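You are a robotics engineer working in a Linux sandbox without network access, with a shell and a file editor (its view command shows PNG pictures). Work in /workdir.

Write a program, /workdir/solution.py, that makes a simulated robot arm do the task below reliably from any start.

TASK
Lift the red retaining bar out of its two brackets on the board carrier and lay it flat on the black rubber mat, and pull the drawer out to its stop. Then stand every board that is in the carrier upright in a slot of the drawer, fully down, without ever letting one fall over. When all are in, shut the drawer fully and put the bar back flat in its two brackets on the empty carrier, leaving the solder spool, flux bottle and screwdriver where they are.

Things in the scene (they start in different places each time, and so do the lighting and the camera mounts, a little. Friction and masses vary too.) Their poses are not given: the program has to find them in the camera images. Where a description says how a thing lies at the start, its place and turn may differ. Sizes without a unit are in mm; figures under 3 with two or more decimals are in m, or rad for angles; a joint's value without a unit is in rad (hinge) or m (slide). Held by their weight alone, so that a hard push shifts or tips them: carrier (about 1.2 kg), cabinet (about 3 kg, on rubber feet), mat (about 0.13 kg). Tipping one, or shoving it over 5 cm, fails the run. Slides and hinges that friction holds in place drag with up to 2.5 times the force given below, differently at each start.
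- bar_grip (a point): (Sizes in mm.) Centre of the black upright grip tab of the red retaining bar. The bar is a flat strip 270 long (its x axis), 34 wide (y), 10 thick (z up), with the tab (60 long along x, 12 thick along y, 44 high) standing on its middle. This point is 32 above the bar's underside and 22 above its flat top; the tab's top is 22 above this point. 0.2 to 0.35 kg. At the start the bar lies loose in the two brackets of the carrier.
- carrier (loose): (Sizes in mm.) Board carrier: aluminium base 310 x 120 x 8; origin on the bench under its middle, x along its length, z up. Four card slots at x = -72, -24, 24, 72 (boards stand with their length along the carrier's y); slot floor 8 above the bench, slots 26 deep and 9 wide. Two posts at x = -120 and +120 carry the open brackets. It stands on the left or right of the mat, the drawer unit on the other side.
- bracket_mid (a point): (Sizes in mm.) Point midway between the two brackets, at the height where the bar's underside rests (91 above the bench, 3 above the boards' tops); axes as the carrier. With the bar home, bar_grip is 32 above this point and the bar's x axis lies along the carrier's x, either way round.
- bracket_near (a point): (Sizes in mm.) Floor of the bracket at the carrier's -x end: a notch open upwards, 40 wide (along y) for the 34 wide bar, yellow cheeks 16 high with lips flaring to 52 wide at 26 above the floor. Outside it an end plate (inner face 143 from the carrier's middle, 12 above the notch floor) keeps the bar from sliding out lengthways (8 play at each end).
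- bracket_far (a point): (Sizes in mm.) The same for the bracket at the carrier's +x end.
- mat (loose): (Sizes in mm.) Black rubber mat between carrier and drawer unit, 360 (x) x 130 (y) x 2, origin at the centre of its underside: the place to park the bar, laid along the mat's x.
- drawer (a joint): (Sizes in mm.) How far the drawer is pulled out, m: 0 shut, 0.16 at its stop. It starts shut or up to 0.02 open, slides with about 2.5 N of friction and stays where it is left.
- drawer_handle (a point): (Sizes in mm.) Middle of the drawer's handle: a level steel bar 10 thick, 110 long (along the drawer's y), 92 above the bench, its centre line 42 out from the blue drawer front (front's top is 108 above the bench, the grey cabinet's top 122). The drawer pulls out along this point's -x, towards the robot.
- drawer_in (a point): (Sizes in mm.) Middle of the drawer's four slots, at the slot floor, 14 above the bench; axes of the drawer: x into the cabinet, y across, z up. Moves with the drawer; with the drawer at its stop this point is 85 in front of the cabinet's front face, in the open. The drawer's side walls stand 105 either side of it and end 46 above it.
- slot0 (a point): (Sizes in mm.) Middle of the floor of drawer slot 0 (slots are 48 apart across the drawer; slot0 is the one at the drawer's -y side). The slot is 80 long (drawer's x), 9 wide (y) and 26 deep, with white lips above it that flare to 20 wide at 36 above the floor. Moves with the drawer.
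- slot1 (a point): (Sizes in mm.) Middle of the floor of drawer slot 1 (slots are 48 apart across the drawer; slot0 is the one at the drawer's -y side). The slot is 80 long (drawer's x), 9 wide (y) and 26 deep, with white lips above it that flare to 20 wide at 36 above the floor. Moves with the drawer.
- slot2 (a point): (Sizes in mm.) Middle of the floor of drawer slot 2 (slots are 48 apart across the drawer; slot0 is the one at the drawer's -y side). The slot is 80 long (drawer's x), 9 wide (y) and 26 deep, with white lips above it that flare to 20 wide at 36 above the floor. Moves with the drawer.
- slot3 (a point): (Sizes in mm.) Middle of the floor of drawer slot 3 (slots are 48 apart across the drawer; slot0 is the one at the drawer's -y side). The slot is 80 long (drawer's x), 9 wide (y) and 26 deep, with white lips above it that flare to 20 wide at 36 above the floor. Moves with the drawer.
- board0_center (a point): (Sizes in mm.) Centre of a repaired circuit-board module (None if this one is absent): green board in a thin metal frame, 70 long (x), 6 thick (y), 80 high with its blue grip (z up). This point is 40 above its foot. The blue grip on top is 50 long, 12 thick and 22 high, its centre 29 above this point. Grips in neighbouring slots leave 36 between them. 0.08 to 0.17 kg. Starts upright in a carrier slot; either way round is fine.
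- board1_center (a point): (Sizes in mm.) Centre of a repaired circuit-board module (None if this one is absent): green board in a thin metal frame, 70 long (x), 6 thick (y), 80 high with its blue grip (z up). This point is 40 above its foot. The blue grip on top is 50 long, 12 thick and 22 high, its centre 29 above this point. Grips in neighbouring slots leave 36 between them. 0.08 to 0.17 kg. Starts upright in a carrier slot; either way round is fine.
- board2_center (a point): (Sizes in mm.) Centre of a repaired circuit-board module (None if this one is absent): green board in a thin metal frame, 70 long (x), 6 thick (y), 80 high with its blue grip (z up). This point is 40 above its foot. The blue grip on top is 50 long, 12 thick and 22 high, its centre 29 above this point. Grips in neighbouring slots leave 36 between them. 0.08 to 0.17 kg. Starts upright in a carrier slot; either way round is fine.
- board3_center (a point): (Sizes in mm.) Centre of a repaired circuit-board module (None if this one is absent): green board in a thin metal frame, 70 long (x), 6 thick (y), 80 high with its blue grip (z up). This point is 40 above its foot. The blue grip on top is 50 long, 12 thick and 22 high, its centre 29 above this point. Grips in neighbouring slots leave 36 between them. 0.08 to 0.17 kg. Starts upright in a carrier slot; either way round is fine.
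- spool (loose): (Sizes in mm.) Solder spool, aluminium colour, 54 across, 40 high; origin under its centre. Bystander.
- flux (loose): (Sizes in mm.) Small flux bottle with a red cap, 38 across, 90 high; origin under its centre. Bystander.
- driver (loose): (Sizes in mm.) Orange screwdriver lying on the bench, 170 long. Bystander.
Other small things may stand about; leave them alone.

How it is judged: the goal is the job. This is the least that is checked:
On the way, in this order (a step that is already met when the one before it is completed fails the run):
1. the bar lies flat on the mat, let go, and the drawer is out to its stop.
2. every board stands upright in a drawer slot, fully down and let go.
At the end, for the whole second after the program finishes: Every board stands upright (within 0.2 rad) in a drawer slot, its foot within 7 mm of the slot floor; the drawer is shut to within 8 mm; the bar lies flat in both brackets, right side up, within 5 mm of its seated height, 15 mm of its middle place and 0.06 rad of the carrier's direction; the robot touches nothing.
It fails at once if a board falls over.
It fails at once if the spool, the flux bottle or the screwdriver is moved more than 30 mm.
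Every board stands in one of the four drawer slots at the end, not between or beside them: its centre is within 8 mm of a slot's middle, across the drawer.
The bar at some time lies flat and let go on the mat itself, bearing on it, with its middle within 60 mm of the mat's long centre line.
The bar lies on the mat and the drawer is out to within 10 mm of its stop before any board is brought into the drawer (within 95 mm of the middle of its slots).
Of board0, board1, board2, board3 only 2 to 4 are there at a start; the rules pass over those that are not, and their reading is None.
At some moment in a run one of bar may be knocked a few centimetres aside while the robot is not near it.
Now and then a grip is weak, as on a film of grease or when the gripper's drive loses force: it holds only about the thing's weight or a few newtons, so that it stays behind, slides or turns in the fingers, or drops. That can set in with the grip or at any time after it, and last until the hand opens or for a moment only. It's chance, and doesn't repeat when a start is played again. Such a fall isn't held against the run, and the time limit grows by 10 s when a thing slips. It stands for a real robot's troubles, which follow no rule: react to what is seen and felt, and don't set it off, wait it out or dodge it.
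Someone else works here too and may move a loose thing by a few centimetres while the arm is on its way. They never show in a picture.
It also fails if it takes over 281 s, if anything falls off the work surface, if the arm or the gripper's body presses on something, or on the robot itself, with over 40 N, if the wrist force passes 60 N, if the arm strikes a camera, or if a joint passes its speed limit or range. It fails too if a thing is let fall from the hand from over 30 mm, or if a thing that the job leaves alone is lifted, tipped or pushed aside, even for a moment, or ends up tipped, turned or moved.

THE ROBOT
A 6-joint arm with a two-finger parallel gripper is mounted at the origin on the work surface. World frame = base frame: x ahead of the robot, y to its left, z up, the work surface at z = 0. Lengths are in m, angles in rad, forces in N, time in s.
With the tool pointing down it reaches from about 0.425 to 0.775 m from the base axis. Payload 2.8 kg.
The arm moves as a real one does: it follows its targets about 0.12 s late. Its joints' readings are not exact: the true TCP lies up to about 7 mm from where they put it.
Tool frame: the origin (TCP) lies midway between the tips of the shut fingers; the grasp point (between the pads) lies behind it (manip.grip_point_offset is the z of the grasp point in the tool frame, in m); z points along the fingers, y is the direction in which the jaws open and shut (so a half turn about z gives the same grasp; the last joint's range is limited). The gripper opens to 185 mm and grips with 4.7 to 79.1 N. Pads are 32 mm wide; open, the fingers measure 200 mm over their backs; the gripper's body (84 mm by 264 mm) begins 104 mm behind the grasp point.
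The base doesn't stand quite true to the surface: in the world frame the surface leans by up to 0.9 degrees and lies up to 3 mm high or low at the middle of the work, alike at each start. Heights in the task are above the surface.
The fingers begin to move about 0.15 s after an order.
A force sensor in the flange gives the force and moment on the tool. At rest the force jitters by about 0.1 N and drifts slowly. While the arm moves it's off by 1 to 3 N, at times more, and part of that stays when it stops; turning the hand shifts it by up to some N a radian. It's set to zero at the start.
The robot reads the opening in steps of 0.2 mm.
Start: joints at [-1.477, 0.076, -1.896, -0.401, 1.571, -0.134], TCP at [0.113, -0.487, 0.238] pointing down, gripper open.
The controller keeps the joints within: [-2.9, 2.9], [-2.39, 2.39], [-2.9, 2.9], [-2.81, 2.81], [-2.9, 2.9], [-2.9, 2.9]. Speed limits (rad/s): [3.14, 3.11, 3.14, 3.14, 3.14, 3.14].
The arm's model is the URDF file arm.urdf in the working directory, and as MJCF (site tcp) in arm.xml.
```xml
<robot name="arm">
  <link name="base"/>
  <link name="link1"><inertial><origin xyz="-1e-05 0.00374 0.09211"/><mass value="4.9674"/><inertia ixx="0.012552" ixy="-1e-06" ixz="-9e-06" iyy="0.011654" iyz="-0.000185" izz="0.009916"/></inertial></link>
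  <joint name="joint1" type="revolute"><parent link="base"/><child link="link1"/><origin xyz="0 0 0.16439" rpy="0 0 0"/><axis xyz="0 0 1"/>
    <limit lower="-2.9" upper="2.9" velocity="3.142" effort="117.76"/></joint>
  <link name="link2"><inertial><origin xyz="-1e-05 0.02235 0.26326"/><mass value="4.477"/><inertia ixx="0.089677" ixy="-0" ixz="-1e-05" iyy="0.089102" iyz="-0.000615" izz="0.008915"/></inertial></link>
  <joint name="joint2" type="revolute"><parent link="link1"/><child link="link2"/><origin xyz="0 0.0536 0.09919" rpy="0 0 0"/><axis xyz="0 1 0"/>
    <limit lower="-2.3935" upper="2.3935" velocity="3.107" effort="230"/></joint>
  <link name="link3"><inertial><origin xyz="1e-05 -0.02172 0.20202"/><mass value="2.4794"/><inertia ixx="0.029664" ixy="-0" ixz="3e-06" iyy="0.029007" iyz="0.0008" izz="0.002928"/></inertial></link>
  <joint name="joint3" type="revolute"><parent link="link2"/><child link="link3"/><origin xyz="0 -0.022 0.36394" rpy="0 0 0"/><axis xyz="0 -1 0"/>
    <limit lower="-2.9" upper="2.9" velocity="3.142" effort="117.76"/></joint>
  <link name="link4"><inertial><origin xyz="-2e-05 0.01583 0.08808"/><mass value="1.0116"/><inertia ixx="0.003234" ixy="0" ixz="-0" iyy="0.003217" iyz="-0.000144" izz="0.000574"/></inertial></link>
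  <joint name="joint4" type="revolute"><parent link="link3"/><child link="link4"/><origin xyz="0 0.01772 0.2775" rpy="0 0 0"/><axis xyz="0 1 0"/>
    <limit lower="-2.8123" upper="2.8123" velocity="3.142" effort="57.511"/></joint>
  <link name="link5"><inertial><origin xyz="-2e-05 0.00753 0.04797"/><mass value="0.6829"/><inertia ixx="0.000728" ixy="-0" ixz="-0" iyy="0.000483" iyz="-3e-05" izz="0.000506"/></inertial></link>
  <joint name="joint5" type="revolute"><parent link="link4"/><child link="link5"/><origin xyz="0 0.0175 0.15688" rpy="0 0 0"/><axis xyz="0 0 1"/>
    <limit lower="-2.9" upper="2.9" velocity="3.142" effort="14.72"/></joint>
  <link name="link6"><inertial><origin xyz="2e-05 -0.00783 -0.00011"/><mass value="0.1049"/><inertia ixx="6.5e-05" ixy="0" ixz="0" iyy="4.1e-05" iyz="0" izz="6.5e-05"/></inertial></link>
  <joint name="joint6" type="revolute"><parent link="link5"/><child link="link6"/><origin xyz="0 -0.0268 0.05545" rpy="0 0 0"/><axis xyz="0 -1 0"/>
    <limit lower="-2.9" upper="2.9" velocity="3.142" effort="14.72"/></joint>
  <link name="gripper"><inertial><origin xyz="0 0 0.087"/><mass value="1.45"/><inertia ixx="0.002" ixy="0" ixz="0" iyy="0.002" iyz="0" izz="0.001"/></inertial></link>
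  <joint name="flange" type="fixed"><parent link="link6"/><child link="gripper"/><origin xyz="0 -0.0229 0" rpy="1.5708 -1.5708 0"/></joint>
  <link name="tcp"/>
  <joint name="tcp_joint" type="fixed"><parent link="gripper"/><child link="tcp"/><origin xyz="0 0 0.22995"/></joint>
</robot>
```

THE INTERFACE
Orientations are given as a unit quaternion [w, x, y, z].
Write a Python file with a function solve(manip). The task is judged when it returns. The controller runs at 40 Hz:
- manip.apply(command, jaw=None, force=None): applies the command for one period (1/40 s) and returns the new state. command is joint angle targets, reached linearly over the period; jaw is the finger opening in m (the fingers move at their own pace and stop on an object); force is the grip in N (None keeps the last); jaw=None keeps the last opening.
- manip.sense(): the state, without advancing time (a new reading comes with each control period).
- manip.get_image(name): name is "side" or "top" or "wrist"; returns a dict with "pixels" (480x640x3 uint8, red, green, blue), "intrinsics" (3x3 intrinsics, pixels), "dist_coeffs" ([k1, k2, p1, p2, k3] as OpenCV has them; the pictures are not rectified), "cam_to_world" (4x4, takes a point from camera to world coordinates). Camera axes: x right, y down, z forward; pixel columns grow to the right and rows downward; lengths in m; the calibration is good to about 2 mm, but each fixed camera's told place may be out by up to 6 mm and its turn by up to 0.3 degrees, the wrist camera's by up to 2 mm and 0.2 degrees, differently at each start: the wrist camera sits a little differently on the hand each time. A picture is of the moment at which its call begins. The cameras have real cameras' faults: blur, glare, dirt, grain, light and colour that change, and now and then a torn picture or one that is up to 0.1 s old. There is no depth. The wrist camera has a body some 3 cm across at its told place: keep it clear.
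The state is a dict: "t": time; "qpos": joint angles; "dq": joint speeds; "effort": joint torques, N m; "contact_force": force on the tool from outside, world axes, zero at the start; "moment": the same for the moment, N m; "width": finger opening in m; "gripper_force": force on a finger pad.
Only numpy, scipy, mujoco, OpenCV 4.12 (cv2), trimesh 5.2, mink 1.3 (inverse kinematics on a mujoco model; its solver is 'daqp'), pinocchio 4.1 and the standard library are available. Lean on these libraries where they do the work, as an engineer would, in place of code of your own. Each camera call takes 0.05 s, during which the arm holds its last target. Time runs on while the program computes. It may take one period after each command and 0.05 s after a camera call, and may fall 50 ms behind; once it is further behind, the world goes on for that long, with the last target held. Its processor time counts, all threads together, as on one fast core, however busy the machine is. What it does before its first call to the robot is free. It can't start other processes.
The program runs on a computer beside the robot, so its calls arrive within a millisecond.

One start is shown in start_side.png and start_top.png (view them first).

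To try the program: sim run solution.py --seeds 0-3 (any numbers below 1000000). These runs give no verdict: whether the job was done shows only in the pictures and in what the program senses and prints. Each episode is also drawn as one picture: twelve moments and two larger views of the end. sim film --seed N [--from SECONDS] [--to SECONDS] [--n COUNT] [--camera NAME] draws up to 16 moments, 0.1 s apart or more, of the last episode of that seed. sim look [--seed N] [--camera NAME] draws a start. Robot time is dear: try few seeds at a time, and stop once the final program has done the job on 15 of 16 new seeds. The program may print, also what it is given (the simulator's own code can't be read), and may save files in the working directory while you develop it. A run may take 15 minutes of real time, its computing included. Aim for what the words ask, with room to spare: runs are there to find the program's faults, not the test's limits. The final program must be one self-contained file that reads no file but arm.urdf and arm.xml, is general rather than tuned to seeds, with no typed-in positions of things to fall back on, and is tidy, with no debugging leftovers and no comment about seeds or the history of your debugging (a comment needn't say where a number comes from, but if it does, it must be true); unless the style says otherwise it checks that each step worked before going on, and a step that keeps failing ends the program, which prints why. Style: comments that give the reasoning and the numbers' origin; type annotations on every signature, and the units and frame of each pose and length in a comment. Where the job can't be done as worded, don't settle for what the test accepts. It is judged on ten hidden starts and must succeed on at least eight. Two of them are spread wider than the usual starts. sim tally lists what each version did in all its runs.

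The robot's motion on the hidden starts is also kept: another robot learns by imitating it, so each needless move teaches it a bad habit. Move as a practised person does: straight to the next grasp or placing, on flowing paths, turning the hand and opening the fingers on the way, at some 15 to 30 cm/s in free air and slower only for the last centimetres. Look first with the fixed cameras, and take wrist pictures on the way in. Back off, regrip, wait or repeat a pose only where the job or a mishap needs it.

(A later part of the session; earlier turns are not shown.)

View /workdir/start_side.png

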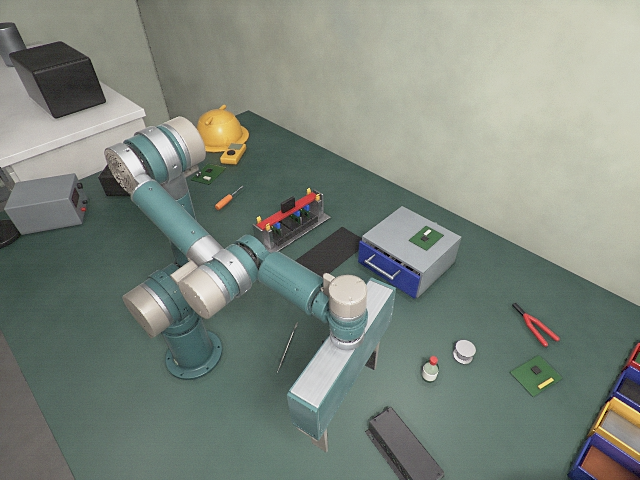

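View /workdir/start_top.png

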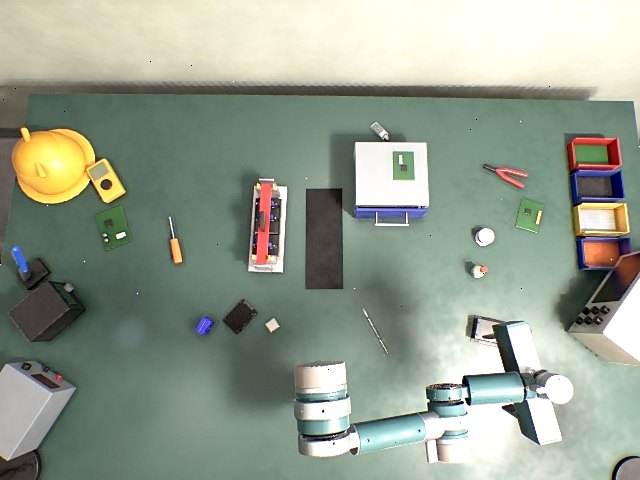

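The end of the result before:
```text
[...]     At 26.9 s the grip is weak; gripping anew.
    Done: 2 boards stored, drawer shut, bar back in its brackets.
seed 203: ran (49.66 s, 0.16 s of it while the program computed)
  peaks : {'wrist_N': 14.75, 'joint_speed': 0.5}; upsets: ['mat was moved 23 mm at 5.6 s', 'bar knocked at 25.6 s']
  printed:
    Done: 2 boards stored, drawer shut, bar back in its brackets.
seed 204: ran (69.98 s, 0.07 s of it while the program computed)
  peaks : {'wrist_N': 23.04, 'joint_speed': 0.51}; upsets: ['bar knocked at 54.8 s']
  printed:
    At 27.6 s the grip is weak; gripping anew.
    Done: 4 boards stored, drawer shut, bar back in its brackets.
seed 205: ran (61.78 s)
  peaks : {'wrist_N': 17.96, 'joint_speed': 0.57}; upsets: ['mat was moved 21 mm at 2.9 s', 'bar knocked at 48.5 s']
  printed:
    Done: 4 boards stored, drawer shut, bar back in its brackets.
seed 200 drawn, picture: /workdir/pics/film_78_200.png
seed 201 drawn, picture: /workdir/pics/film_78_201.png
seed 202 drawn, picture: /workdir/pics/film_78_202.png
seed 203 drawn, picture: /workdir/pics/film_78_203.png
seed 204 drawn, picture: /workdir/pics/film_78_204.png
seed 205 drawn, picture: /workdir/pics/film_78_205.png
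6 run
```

```bash
cd /workdir && python dev/an.py 2203756 t 39.6 41.2 2 | awk '{print $1, $(NF-3), $(NF-2), $(NF-1), $NF}' | paste -sd' ' | fold -w 200; echo;  python dev/an.py 2203756 t 49.4 51 2 | awk '{print $1, $(NF-3), $(NF-2), $(NF-1), $NF}' | paste -sd' ' | fold -w 200
```

```bash
cd /workdir && sim run solution.py --seeds 206-210 | sed 's/(forces smoothed.*limit)//' | tee dev/finalB.txt
```

```text
39.600 w 36.6 f 0.0 39.650 w 30.4 f 0.0 39.700 w 22.1 f 0.0 39.750 w 13.1 f 0.0 39.800 w 11.9 f 20.0 39.850 w 11.9 f 20.0 39.950 w 11.9 f 14.2 40.000 w 12.1 f 10.7 40.050 w 12.1 f 10.3 40.100 w 12.1 f
 10.3 40.150 w 13.3 f 0.0 40.200 w 19.5 f 0.0 40.250 w 27.9 f 0.0 40.300 w 34.4 f 0.0 40.350 w 36.8 f 0.0 40.400 w 37.6 f 0.0 40.450 w 37.8 f 0.0 40.500 w 34.0 f 0.0 40.550 w 26.3 f 0.0 40.600 w 17.7 
f 0.0 40.650 w 11.9 f 20.0 40.700 w 11.9 f 20.0 40.800 w 11.9 f 20.0 40.850 w 11.9 f 20.0 40.900 w 11.9 f 20.0 40.950 w 11.9 f 20.0 41.000 w 11.9 f 20.0 41.050 w 11.9 f 20.0 41.100 w 11.9 f 20.0 41.15
0 w 11.9 f 20.0 41.200 w 11.9 f 20.0

49.400 w 38.0 f 0.0 49.450 w 38.0 f 0.0 49.500 w 34.0 f 0.0 49.550 w 26.3 f 0.0 49.600 w 17.7 f 0.0 49.650 w 11.9 f 20.0 49.700 w 11.9 f 20.0 49.800 w 11.9 f 20.0 49.850 w 12.1 f 7.9 49.900 w 12.1 f 6
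.6 49.950 w 12.1 f 6.5 50.000 w 12.1 f 6.4 50.050 w 16.1 f 0.0 50.100 w 23.5 f 0.0 50.150 w 32.0 f 0.0 50.200 w 35.8 f 0.0 50.250 w 37.2 f 0.0 50.300 w 37.8 f 0.0 50.350 w 36.6 f 0.0 50.400 w 30.4 f 0
.0 50.450 w 22.1 f 0.0 50.500 w 13.1 f 0.4 50.550 w 11.9 f 20.0 50.600 w 11.9 f 20.0 50.700 w 11.9 f 20.0 50.750 w 11.9 f 20.0 50.800 w 11.9 f 20.0 50.850 w 11.9 f 20.0 50.900 w 11.9 f 20.0 50.950 w 1
1.9 f 20.0 51.000 w 11.9 f 20.0
```

```text
seed 206: ran (61.29 s, 0.12 s of it while the program computed)
  peaks : {'wrist_N': 18.93, 'joint_speed': 0.56}; upsets: ['mat was moved 22 mm at 5.5 s']
  printed:
    Done: 4 boards stored, drawer shut, bar back in its brackets.
seed 207: ran (74.77 s, 0.12 s of it while the program computed)
  peaks : {'wrist_N': 16.68, 'joint_speed': 0.46}; upsets: ['mat was moved 16 mm at 2.9 s', 'bar knocked at 8.8 s']
  printed:
    The bar has been knocked off the mat.
    Done: 4 boards stored, drawer shut, bar back in its brackets.
seed 208: ran (69.97 s, 0.14 s of it while the program computed)
  peaks : {'wrist_N': 20.09, 'joint_speed': 0.58}; upsets: ['bar knocked at 43.7 s']
  printed:
    At 3.7 s the grip is weak; gripping anew.
    Done: 4 boards stored, drawer shut, bar back in its brackets.
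seed 209: ran (65.86 s, 0.11 s of it while the program computed)
  peaks : {'wrist_N': 17.24, 'joint_speed': 0.56}
  printed:
    At 54.9 s, trying to put the bar back: the grip was lost.
    Done: 3 boards stored, drawer shut, bar back in its brackets.
seed 210: ran (46.06 s, 0.06 s of it while the program computed)
  peaks : {'wrist_N': 16.38, 'joint_speed': 0.58}; upsets: ['mat was moved 23 mm at 6.6 s', 'bar knocked at 20.5 s']
  printed:
    Done: 2 boards stored, drawer shut, bar back in its brackets.
seed 206 drawn, picture: /workdir/pics/film_83_206.png
seed 207 drawn, picture: /workdir/pics/film_83_207.png
seed 208 drawn, picture: /workdir/pics/film_83_208.png
seed 209 drawn, picture: /workdir/pics/film_83_209.png
seed 210 drawn, picture: /workdir/pics/film_83_210.png
5 run
```

```bash
cd /workdir && sim run solution.py --seeds 211-215 | sed 's/(forces smoothed.*limit)//' | tee dev/finalC.txt; sim tally | tail -8; sim film --help | head -20
```

```text
seed 211: ran (46.58 s, 0.12 s of it while the program computed)
  peaks : {'wrist_N': 13.5, 'joint_speed': 0.54}; upsets: ['mat was moved 22 mm at 5.5 s', 'bar knocked at 20.3 s']
  printed:
    Done: 2 boards stored, drawer shut, bar back in its brackets.
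seed 212: ran (57.17 s, 0.12 s of it while the program computed)
  peaks : {'wrist_N': 19.84, 'joint_speed': 0.57}
  printed:
    Done: 3 boards stored, drawer shut, bar back in its brackets.
seed 213: ran (59.18 s)
  peaks : {'wrist_N': 17.04, 'joint_speed': 0.58}
  printed:
    Done: 3 boards stored, drawer shut, bar back in its brackets.
seed 214: ran (47.53 s, 0.1 s of it while the program computed)
  peaks : {'wrist_N': 19.24, 'joint_speed': 0.52}; upsets: ['mat was moved 24 mm at 5.1 s', 'bar knocked at 22.0 s']
  printed:
    Done: 2 boards stored, drawer shut, bar back in its brackets.
seed 215: ran (47.88 s)
  peaks : {'wrist_N': 15.0, 'joint_speed': 0.55}; upsets: ['mat was moved 25 mm at 5.3 s']
  printed:
    Done: 2 boards stored, drawer shut, bar back in its brackets.
seed 211 drawn, picture: /workdir/pics/film_88_211.png
seed 212 drawn, picture: /workdir/pics/film_88_212.png
seed 213 drawn, picture: /workdir/pics/film_88_213.png
seed 214 drawn, picture: /workdir/pics/film_88_214.png
seed 215 drawn, picture: /workdir/pics/film_88_215.png
5 run
version 9, dev/ftrial.py: 1 runs, on seeds 15; peak wrist force 26 N, highest fall 8 mm, largest shift of a thing to be left alone 0 mm
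version 10, dev/ftrial.py: 1 runs, on seeds 14; peak wrist force 16 N, highest fall 9 mm, largest shift of a thing to be left alone 0 mm
version 11, dev/ftrial.py: 1 runs, on seeds 14; peak wrist force 14 N, highest fall 5 mm, largest shift of a thing to be left alone 0 mm
version 12, solution.py: 16 runs, on seeds 100-115; peak wrist force 41 N, highest fall 0 mm, largest shift of a thing to be left alone 0 mm
version 13, dev/trial.py: 3 runs, on seeds 102,110,115; peak wrist force 37 N, highest fall 0 mm, largest shift of a thing to be left alone 0 mm
version 14, dev/trial.py: 2 runs, on seeds 112,115; peak wrist force 22 N, highest fall 0 mm, largest shift of a thing to be left alone 0 mm
version 15, dev/trial.py: 2 runs, on seeds 110,112; peak wrist force 24 N, highest fall 0 mm, largest shift of a thing to be left alone 0 mm
version 16, solution.py as it stands: 16 runs, on seeds 200-215; peak wrist force 24 N, highest fall 24 mm, largest shift of a thing to be left alone 0 mm
usage: sim film [-h] [--seed SEED] [--from START] [--to STOP] [--n N]
                [--camera CAMERA]

options:
  -h, --help       show this help message and exit
  --seed SEED
  --from START
  --to STOP
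  --n N
  --camera CAMERA
```

```bash
cd /workdir && python - <<'E'
import cv2,glob,numpy as np
T=[]
for s in range(200,216):
    f=sorted(glob.glob(f'pics/film_*_{s}.png'))[0]; im=cv2.imread(f); h=im.shape[0]
    w=im[675:,:600][:370,130:430]; t=im[675:,600:][90:330,120:480]
    v=np.hstack([cv2.resize(w,(195,240),interpolation=cv2.INTER_AREA),t]); cv2.putText(v,str(s),(200,20),0,.7,(0,255,255),2); T.append(v)
for k in (0,1): cv2.imwrite(f'/tmp/end{k}.png',np.vstack([np.hstack(T[8*k+2*i:8*k+2*i+2]) for i in range(4)]))
E
sim film --seed 209 --from 53.6 --to 60 --n 12 --camera wrist; sim film --seed 201 --from 49.5 --to 53 --n 8 --camera wrist
```

View /tmp/end0.png

View /tmp/end1.png

```text
picture: /workdir/pics/part_0_209.png
picture: /workdir/pics/part_1_201.png
```

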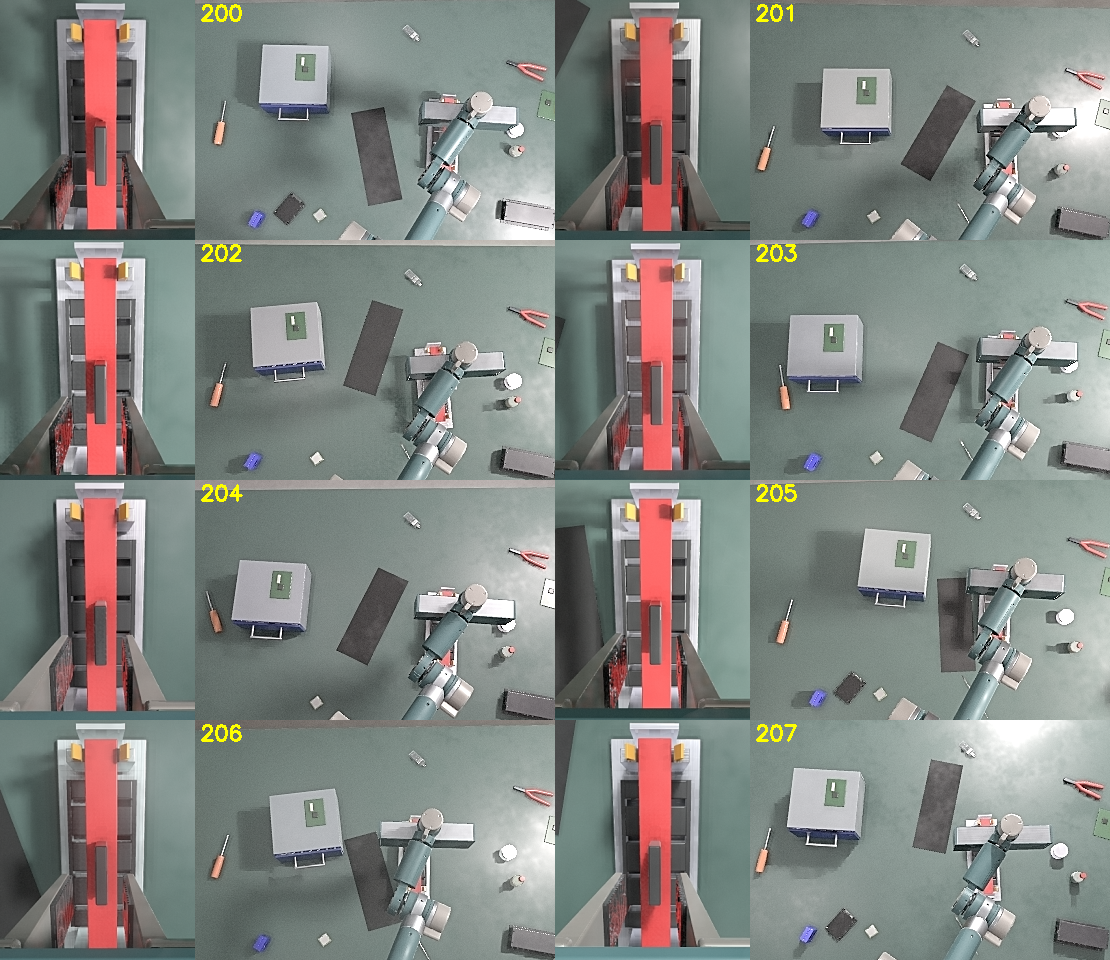

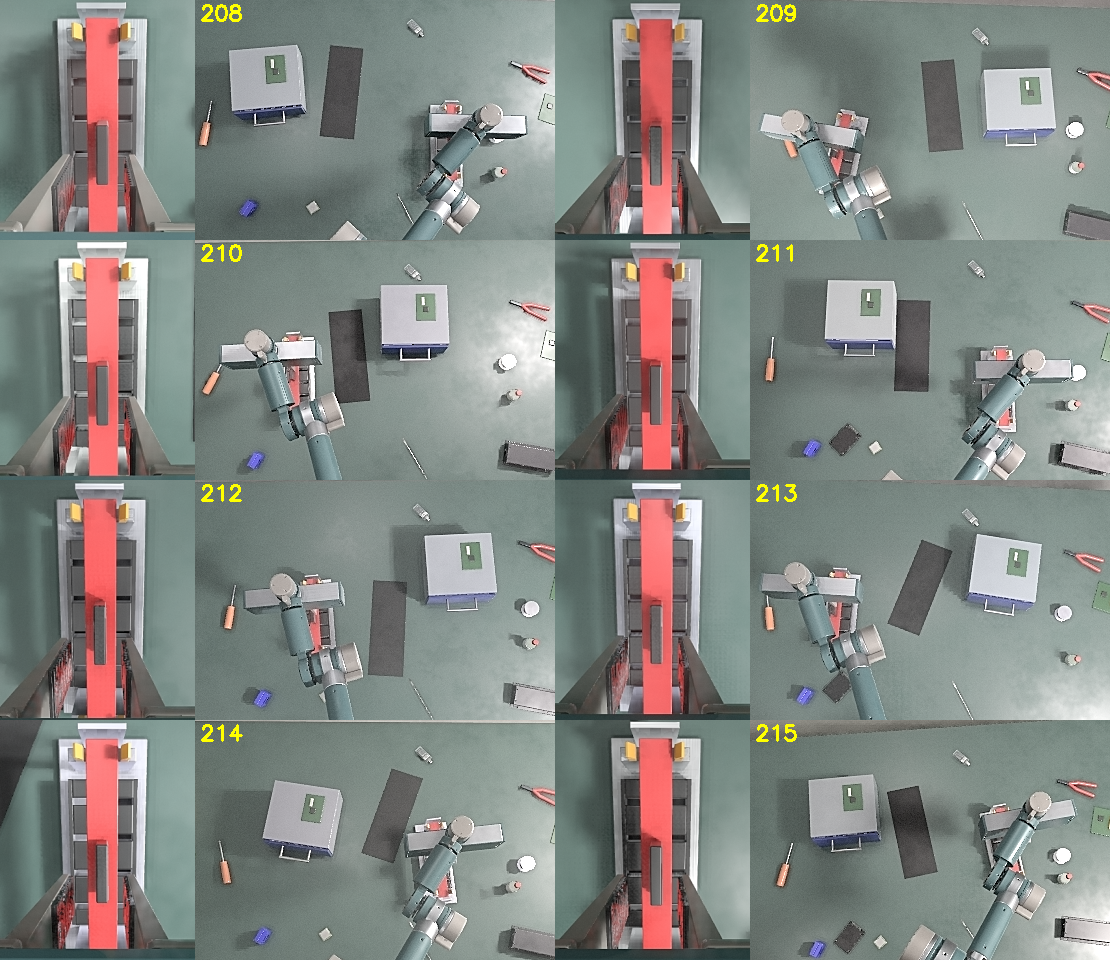

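View /workdir/pics/part_0_209.png

View /workdir/pics/part_1_201.png

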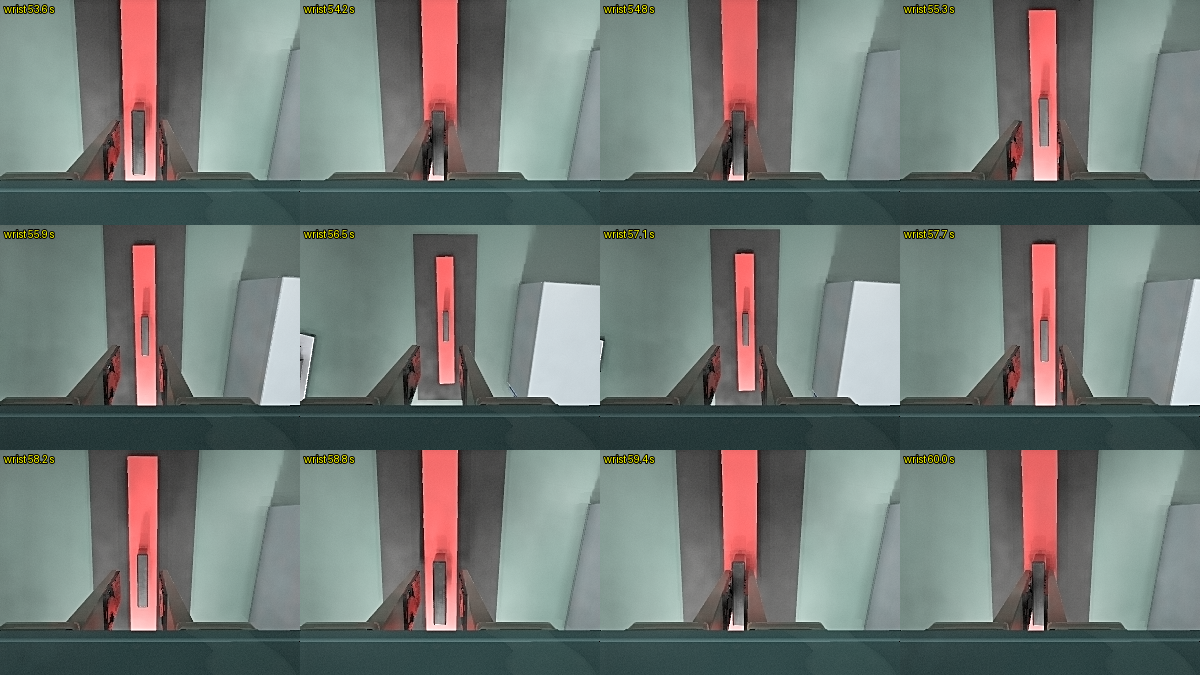

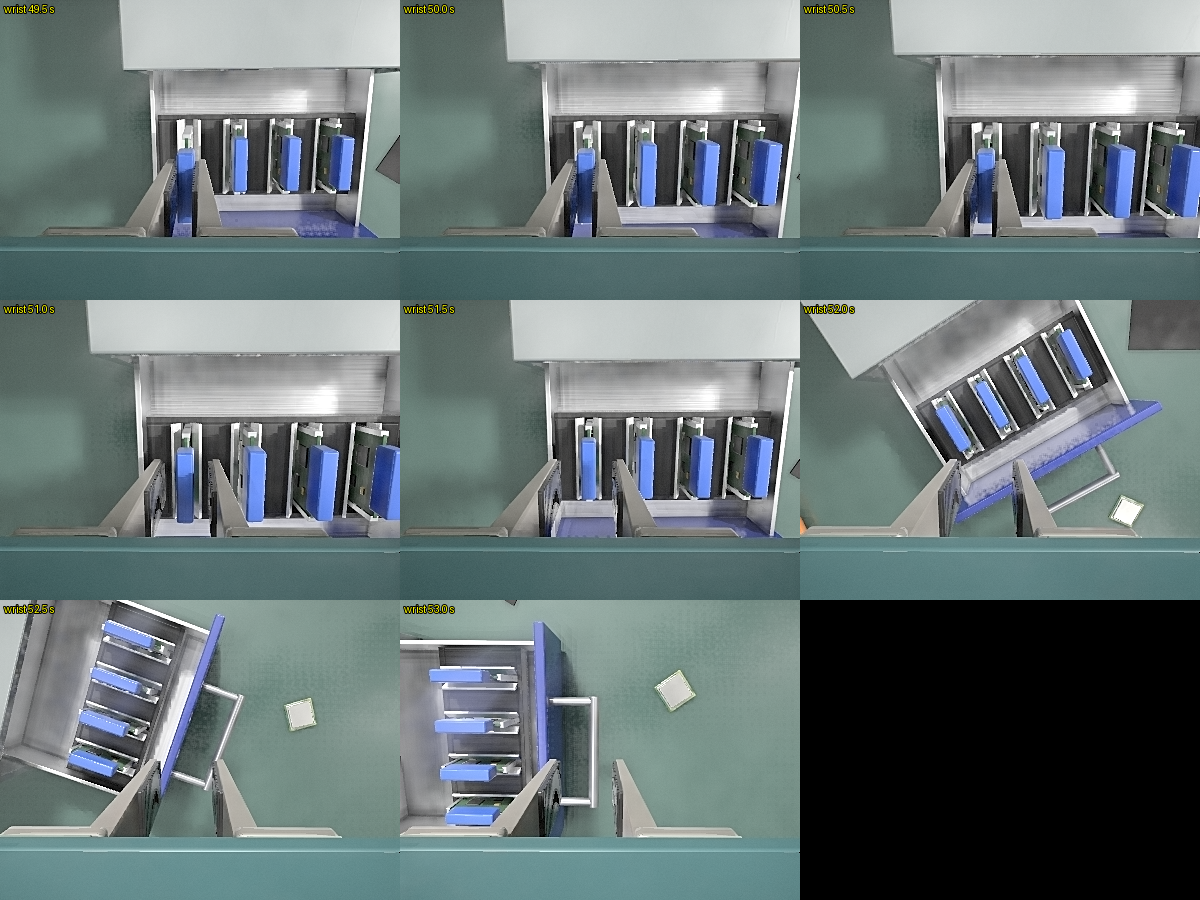

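```bash
cd /workdir && python - <<'E'
import re,subprocess,cv2,numpy as np
txt=''.join(open(f'dev/final{k}.txt').read() for k in 'ABC'); rows=[]
for s,T in re.findall(r'seed (\d+): ran \(([\d.]+)',txt):
    T=float(T)-(5.5 if s=='209' else 0)
    o=subprocess.run(f'sim film --seed {s} --from {T-14.6:.1f} --to {T-13.0:.1f} --n 3 --camera wrist',shell=True,capture_output=True,text=True).stdout
    im=cv2.imread(o.split()[-1]); im=cv2.resize(im,(720,round(im.shape[0]*720/im.shape[1])),interpolation=cv2.INTER_AREA)[:150]
    cv2.putText(im,s,(5,140),0,.7,(0,255,255),2); rows.append(im)
cv2.imwrite('/tmp/dr.png',np.vstack([np.hstack(rows[i:i+2]) for i in range(0,16,2)]))
print(len(re.findall('grip is weak',txt)),len(re.findall('bar knocked',txt)),len(re.findall('mat was moved',txt)),re.findall(r'Done: (\d)',txt))
E
md5sum solution.py
```

View /tmp/dr.png

```text
5 10 8 ['3', '4', '2', '2', '4', '4', '4', '4', '4', '3', '2', '2', '3', '3', '2', '2']
5f29624cade2cec941c96ec0edb28979  solution.py
```

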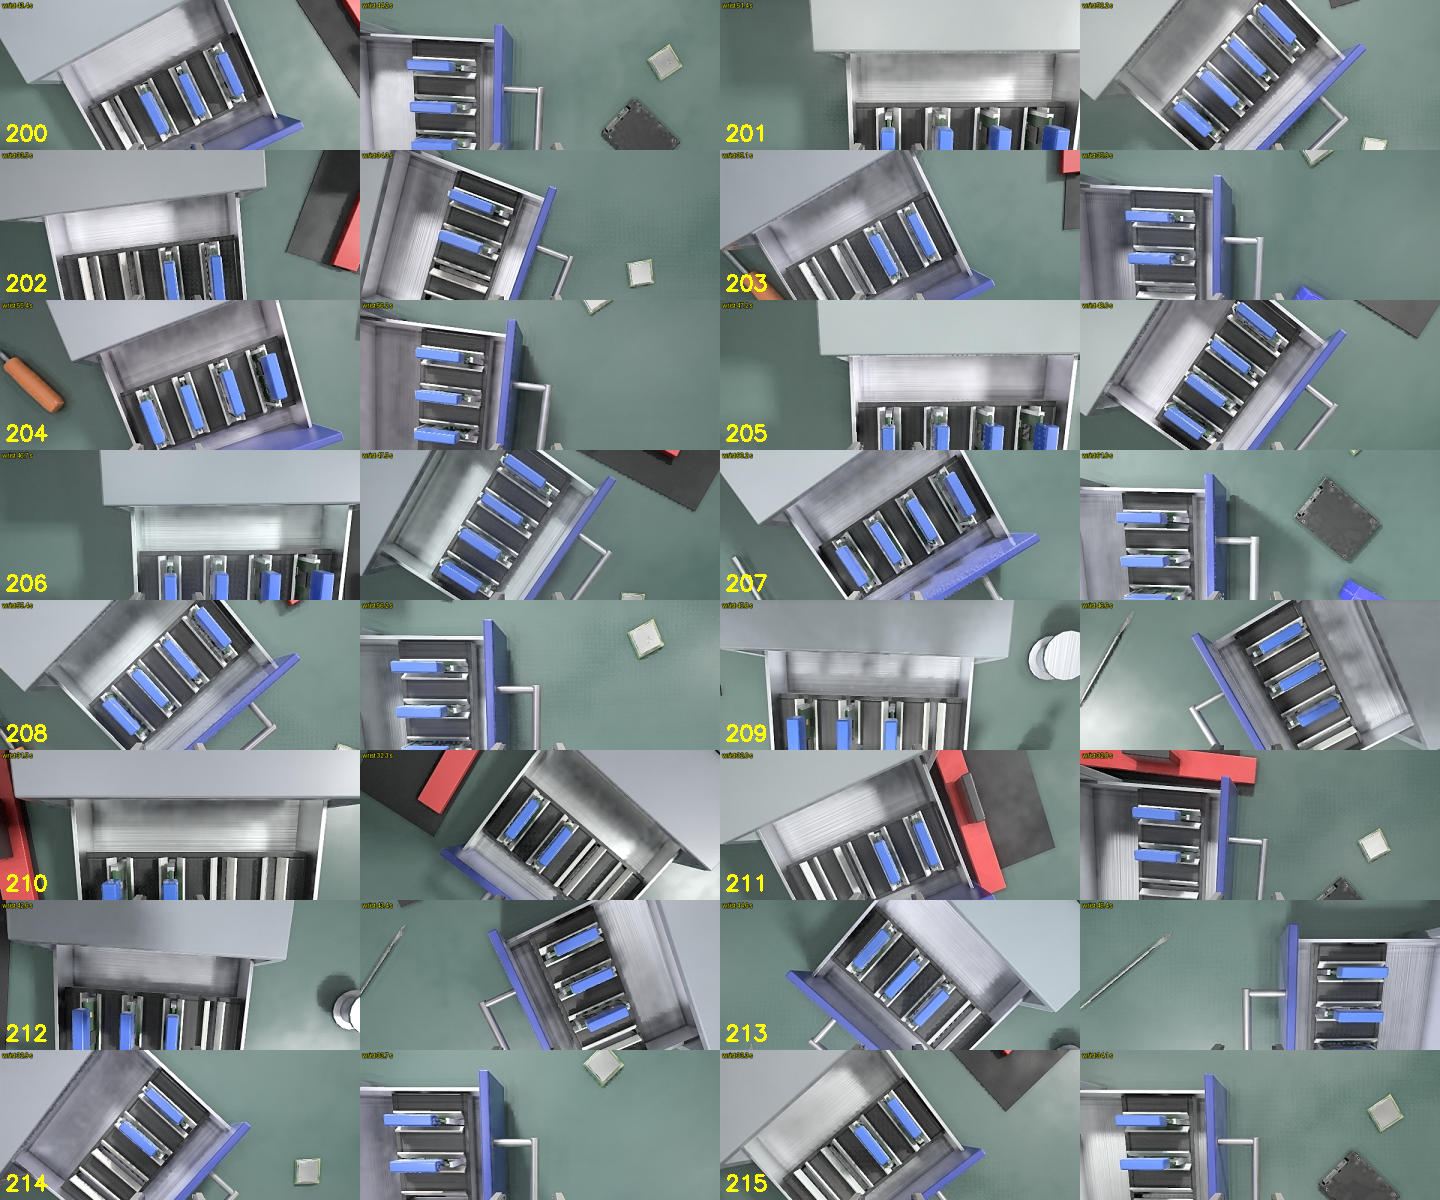

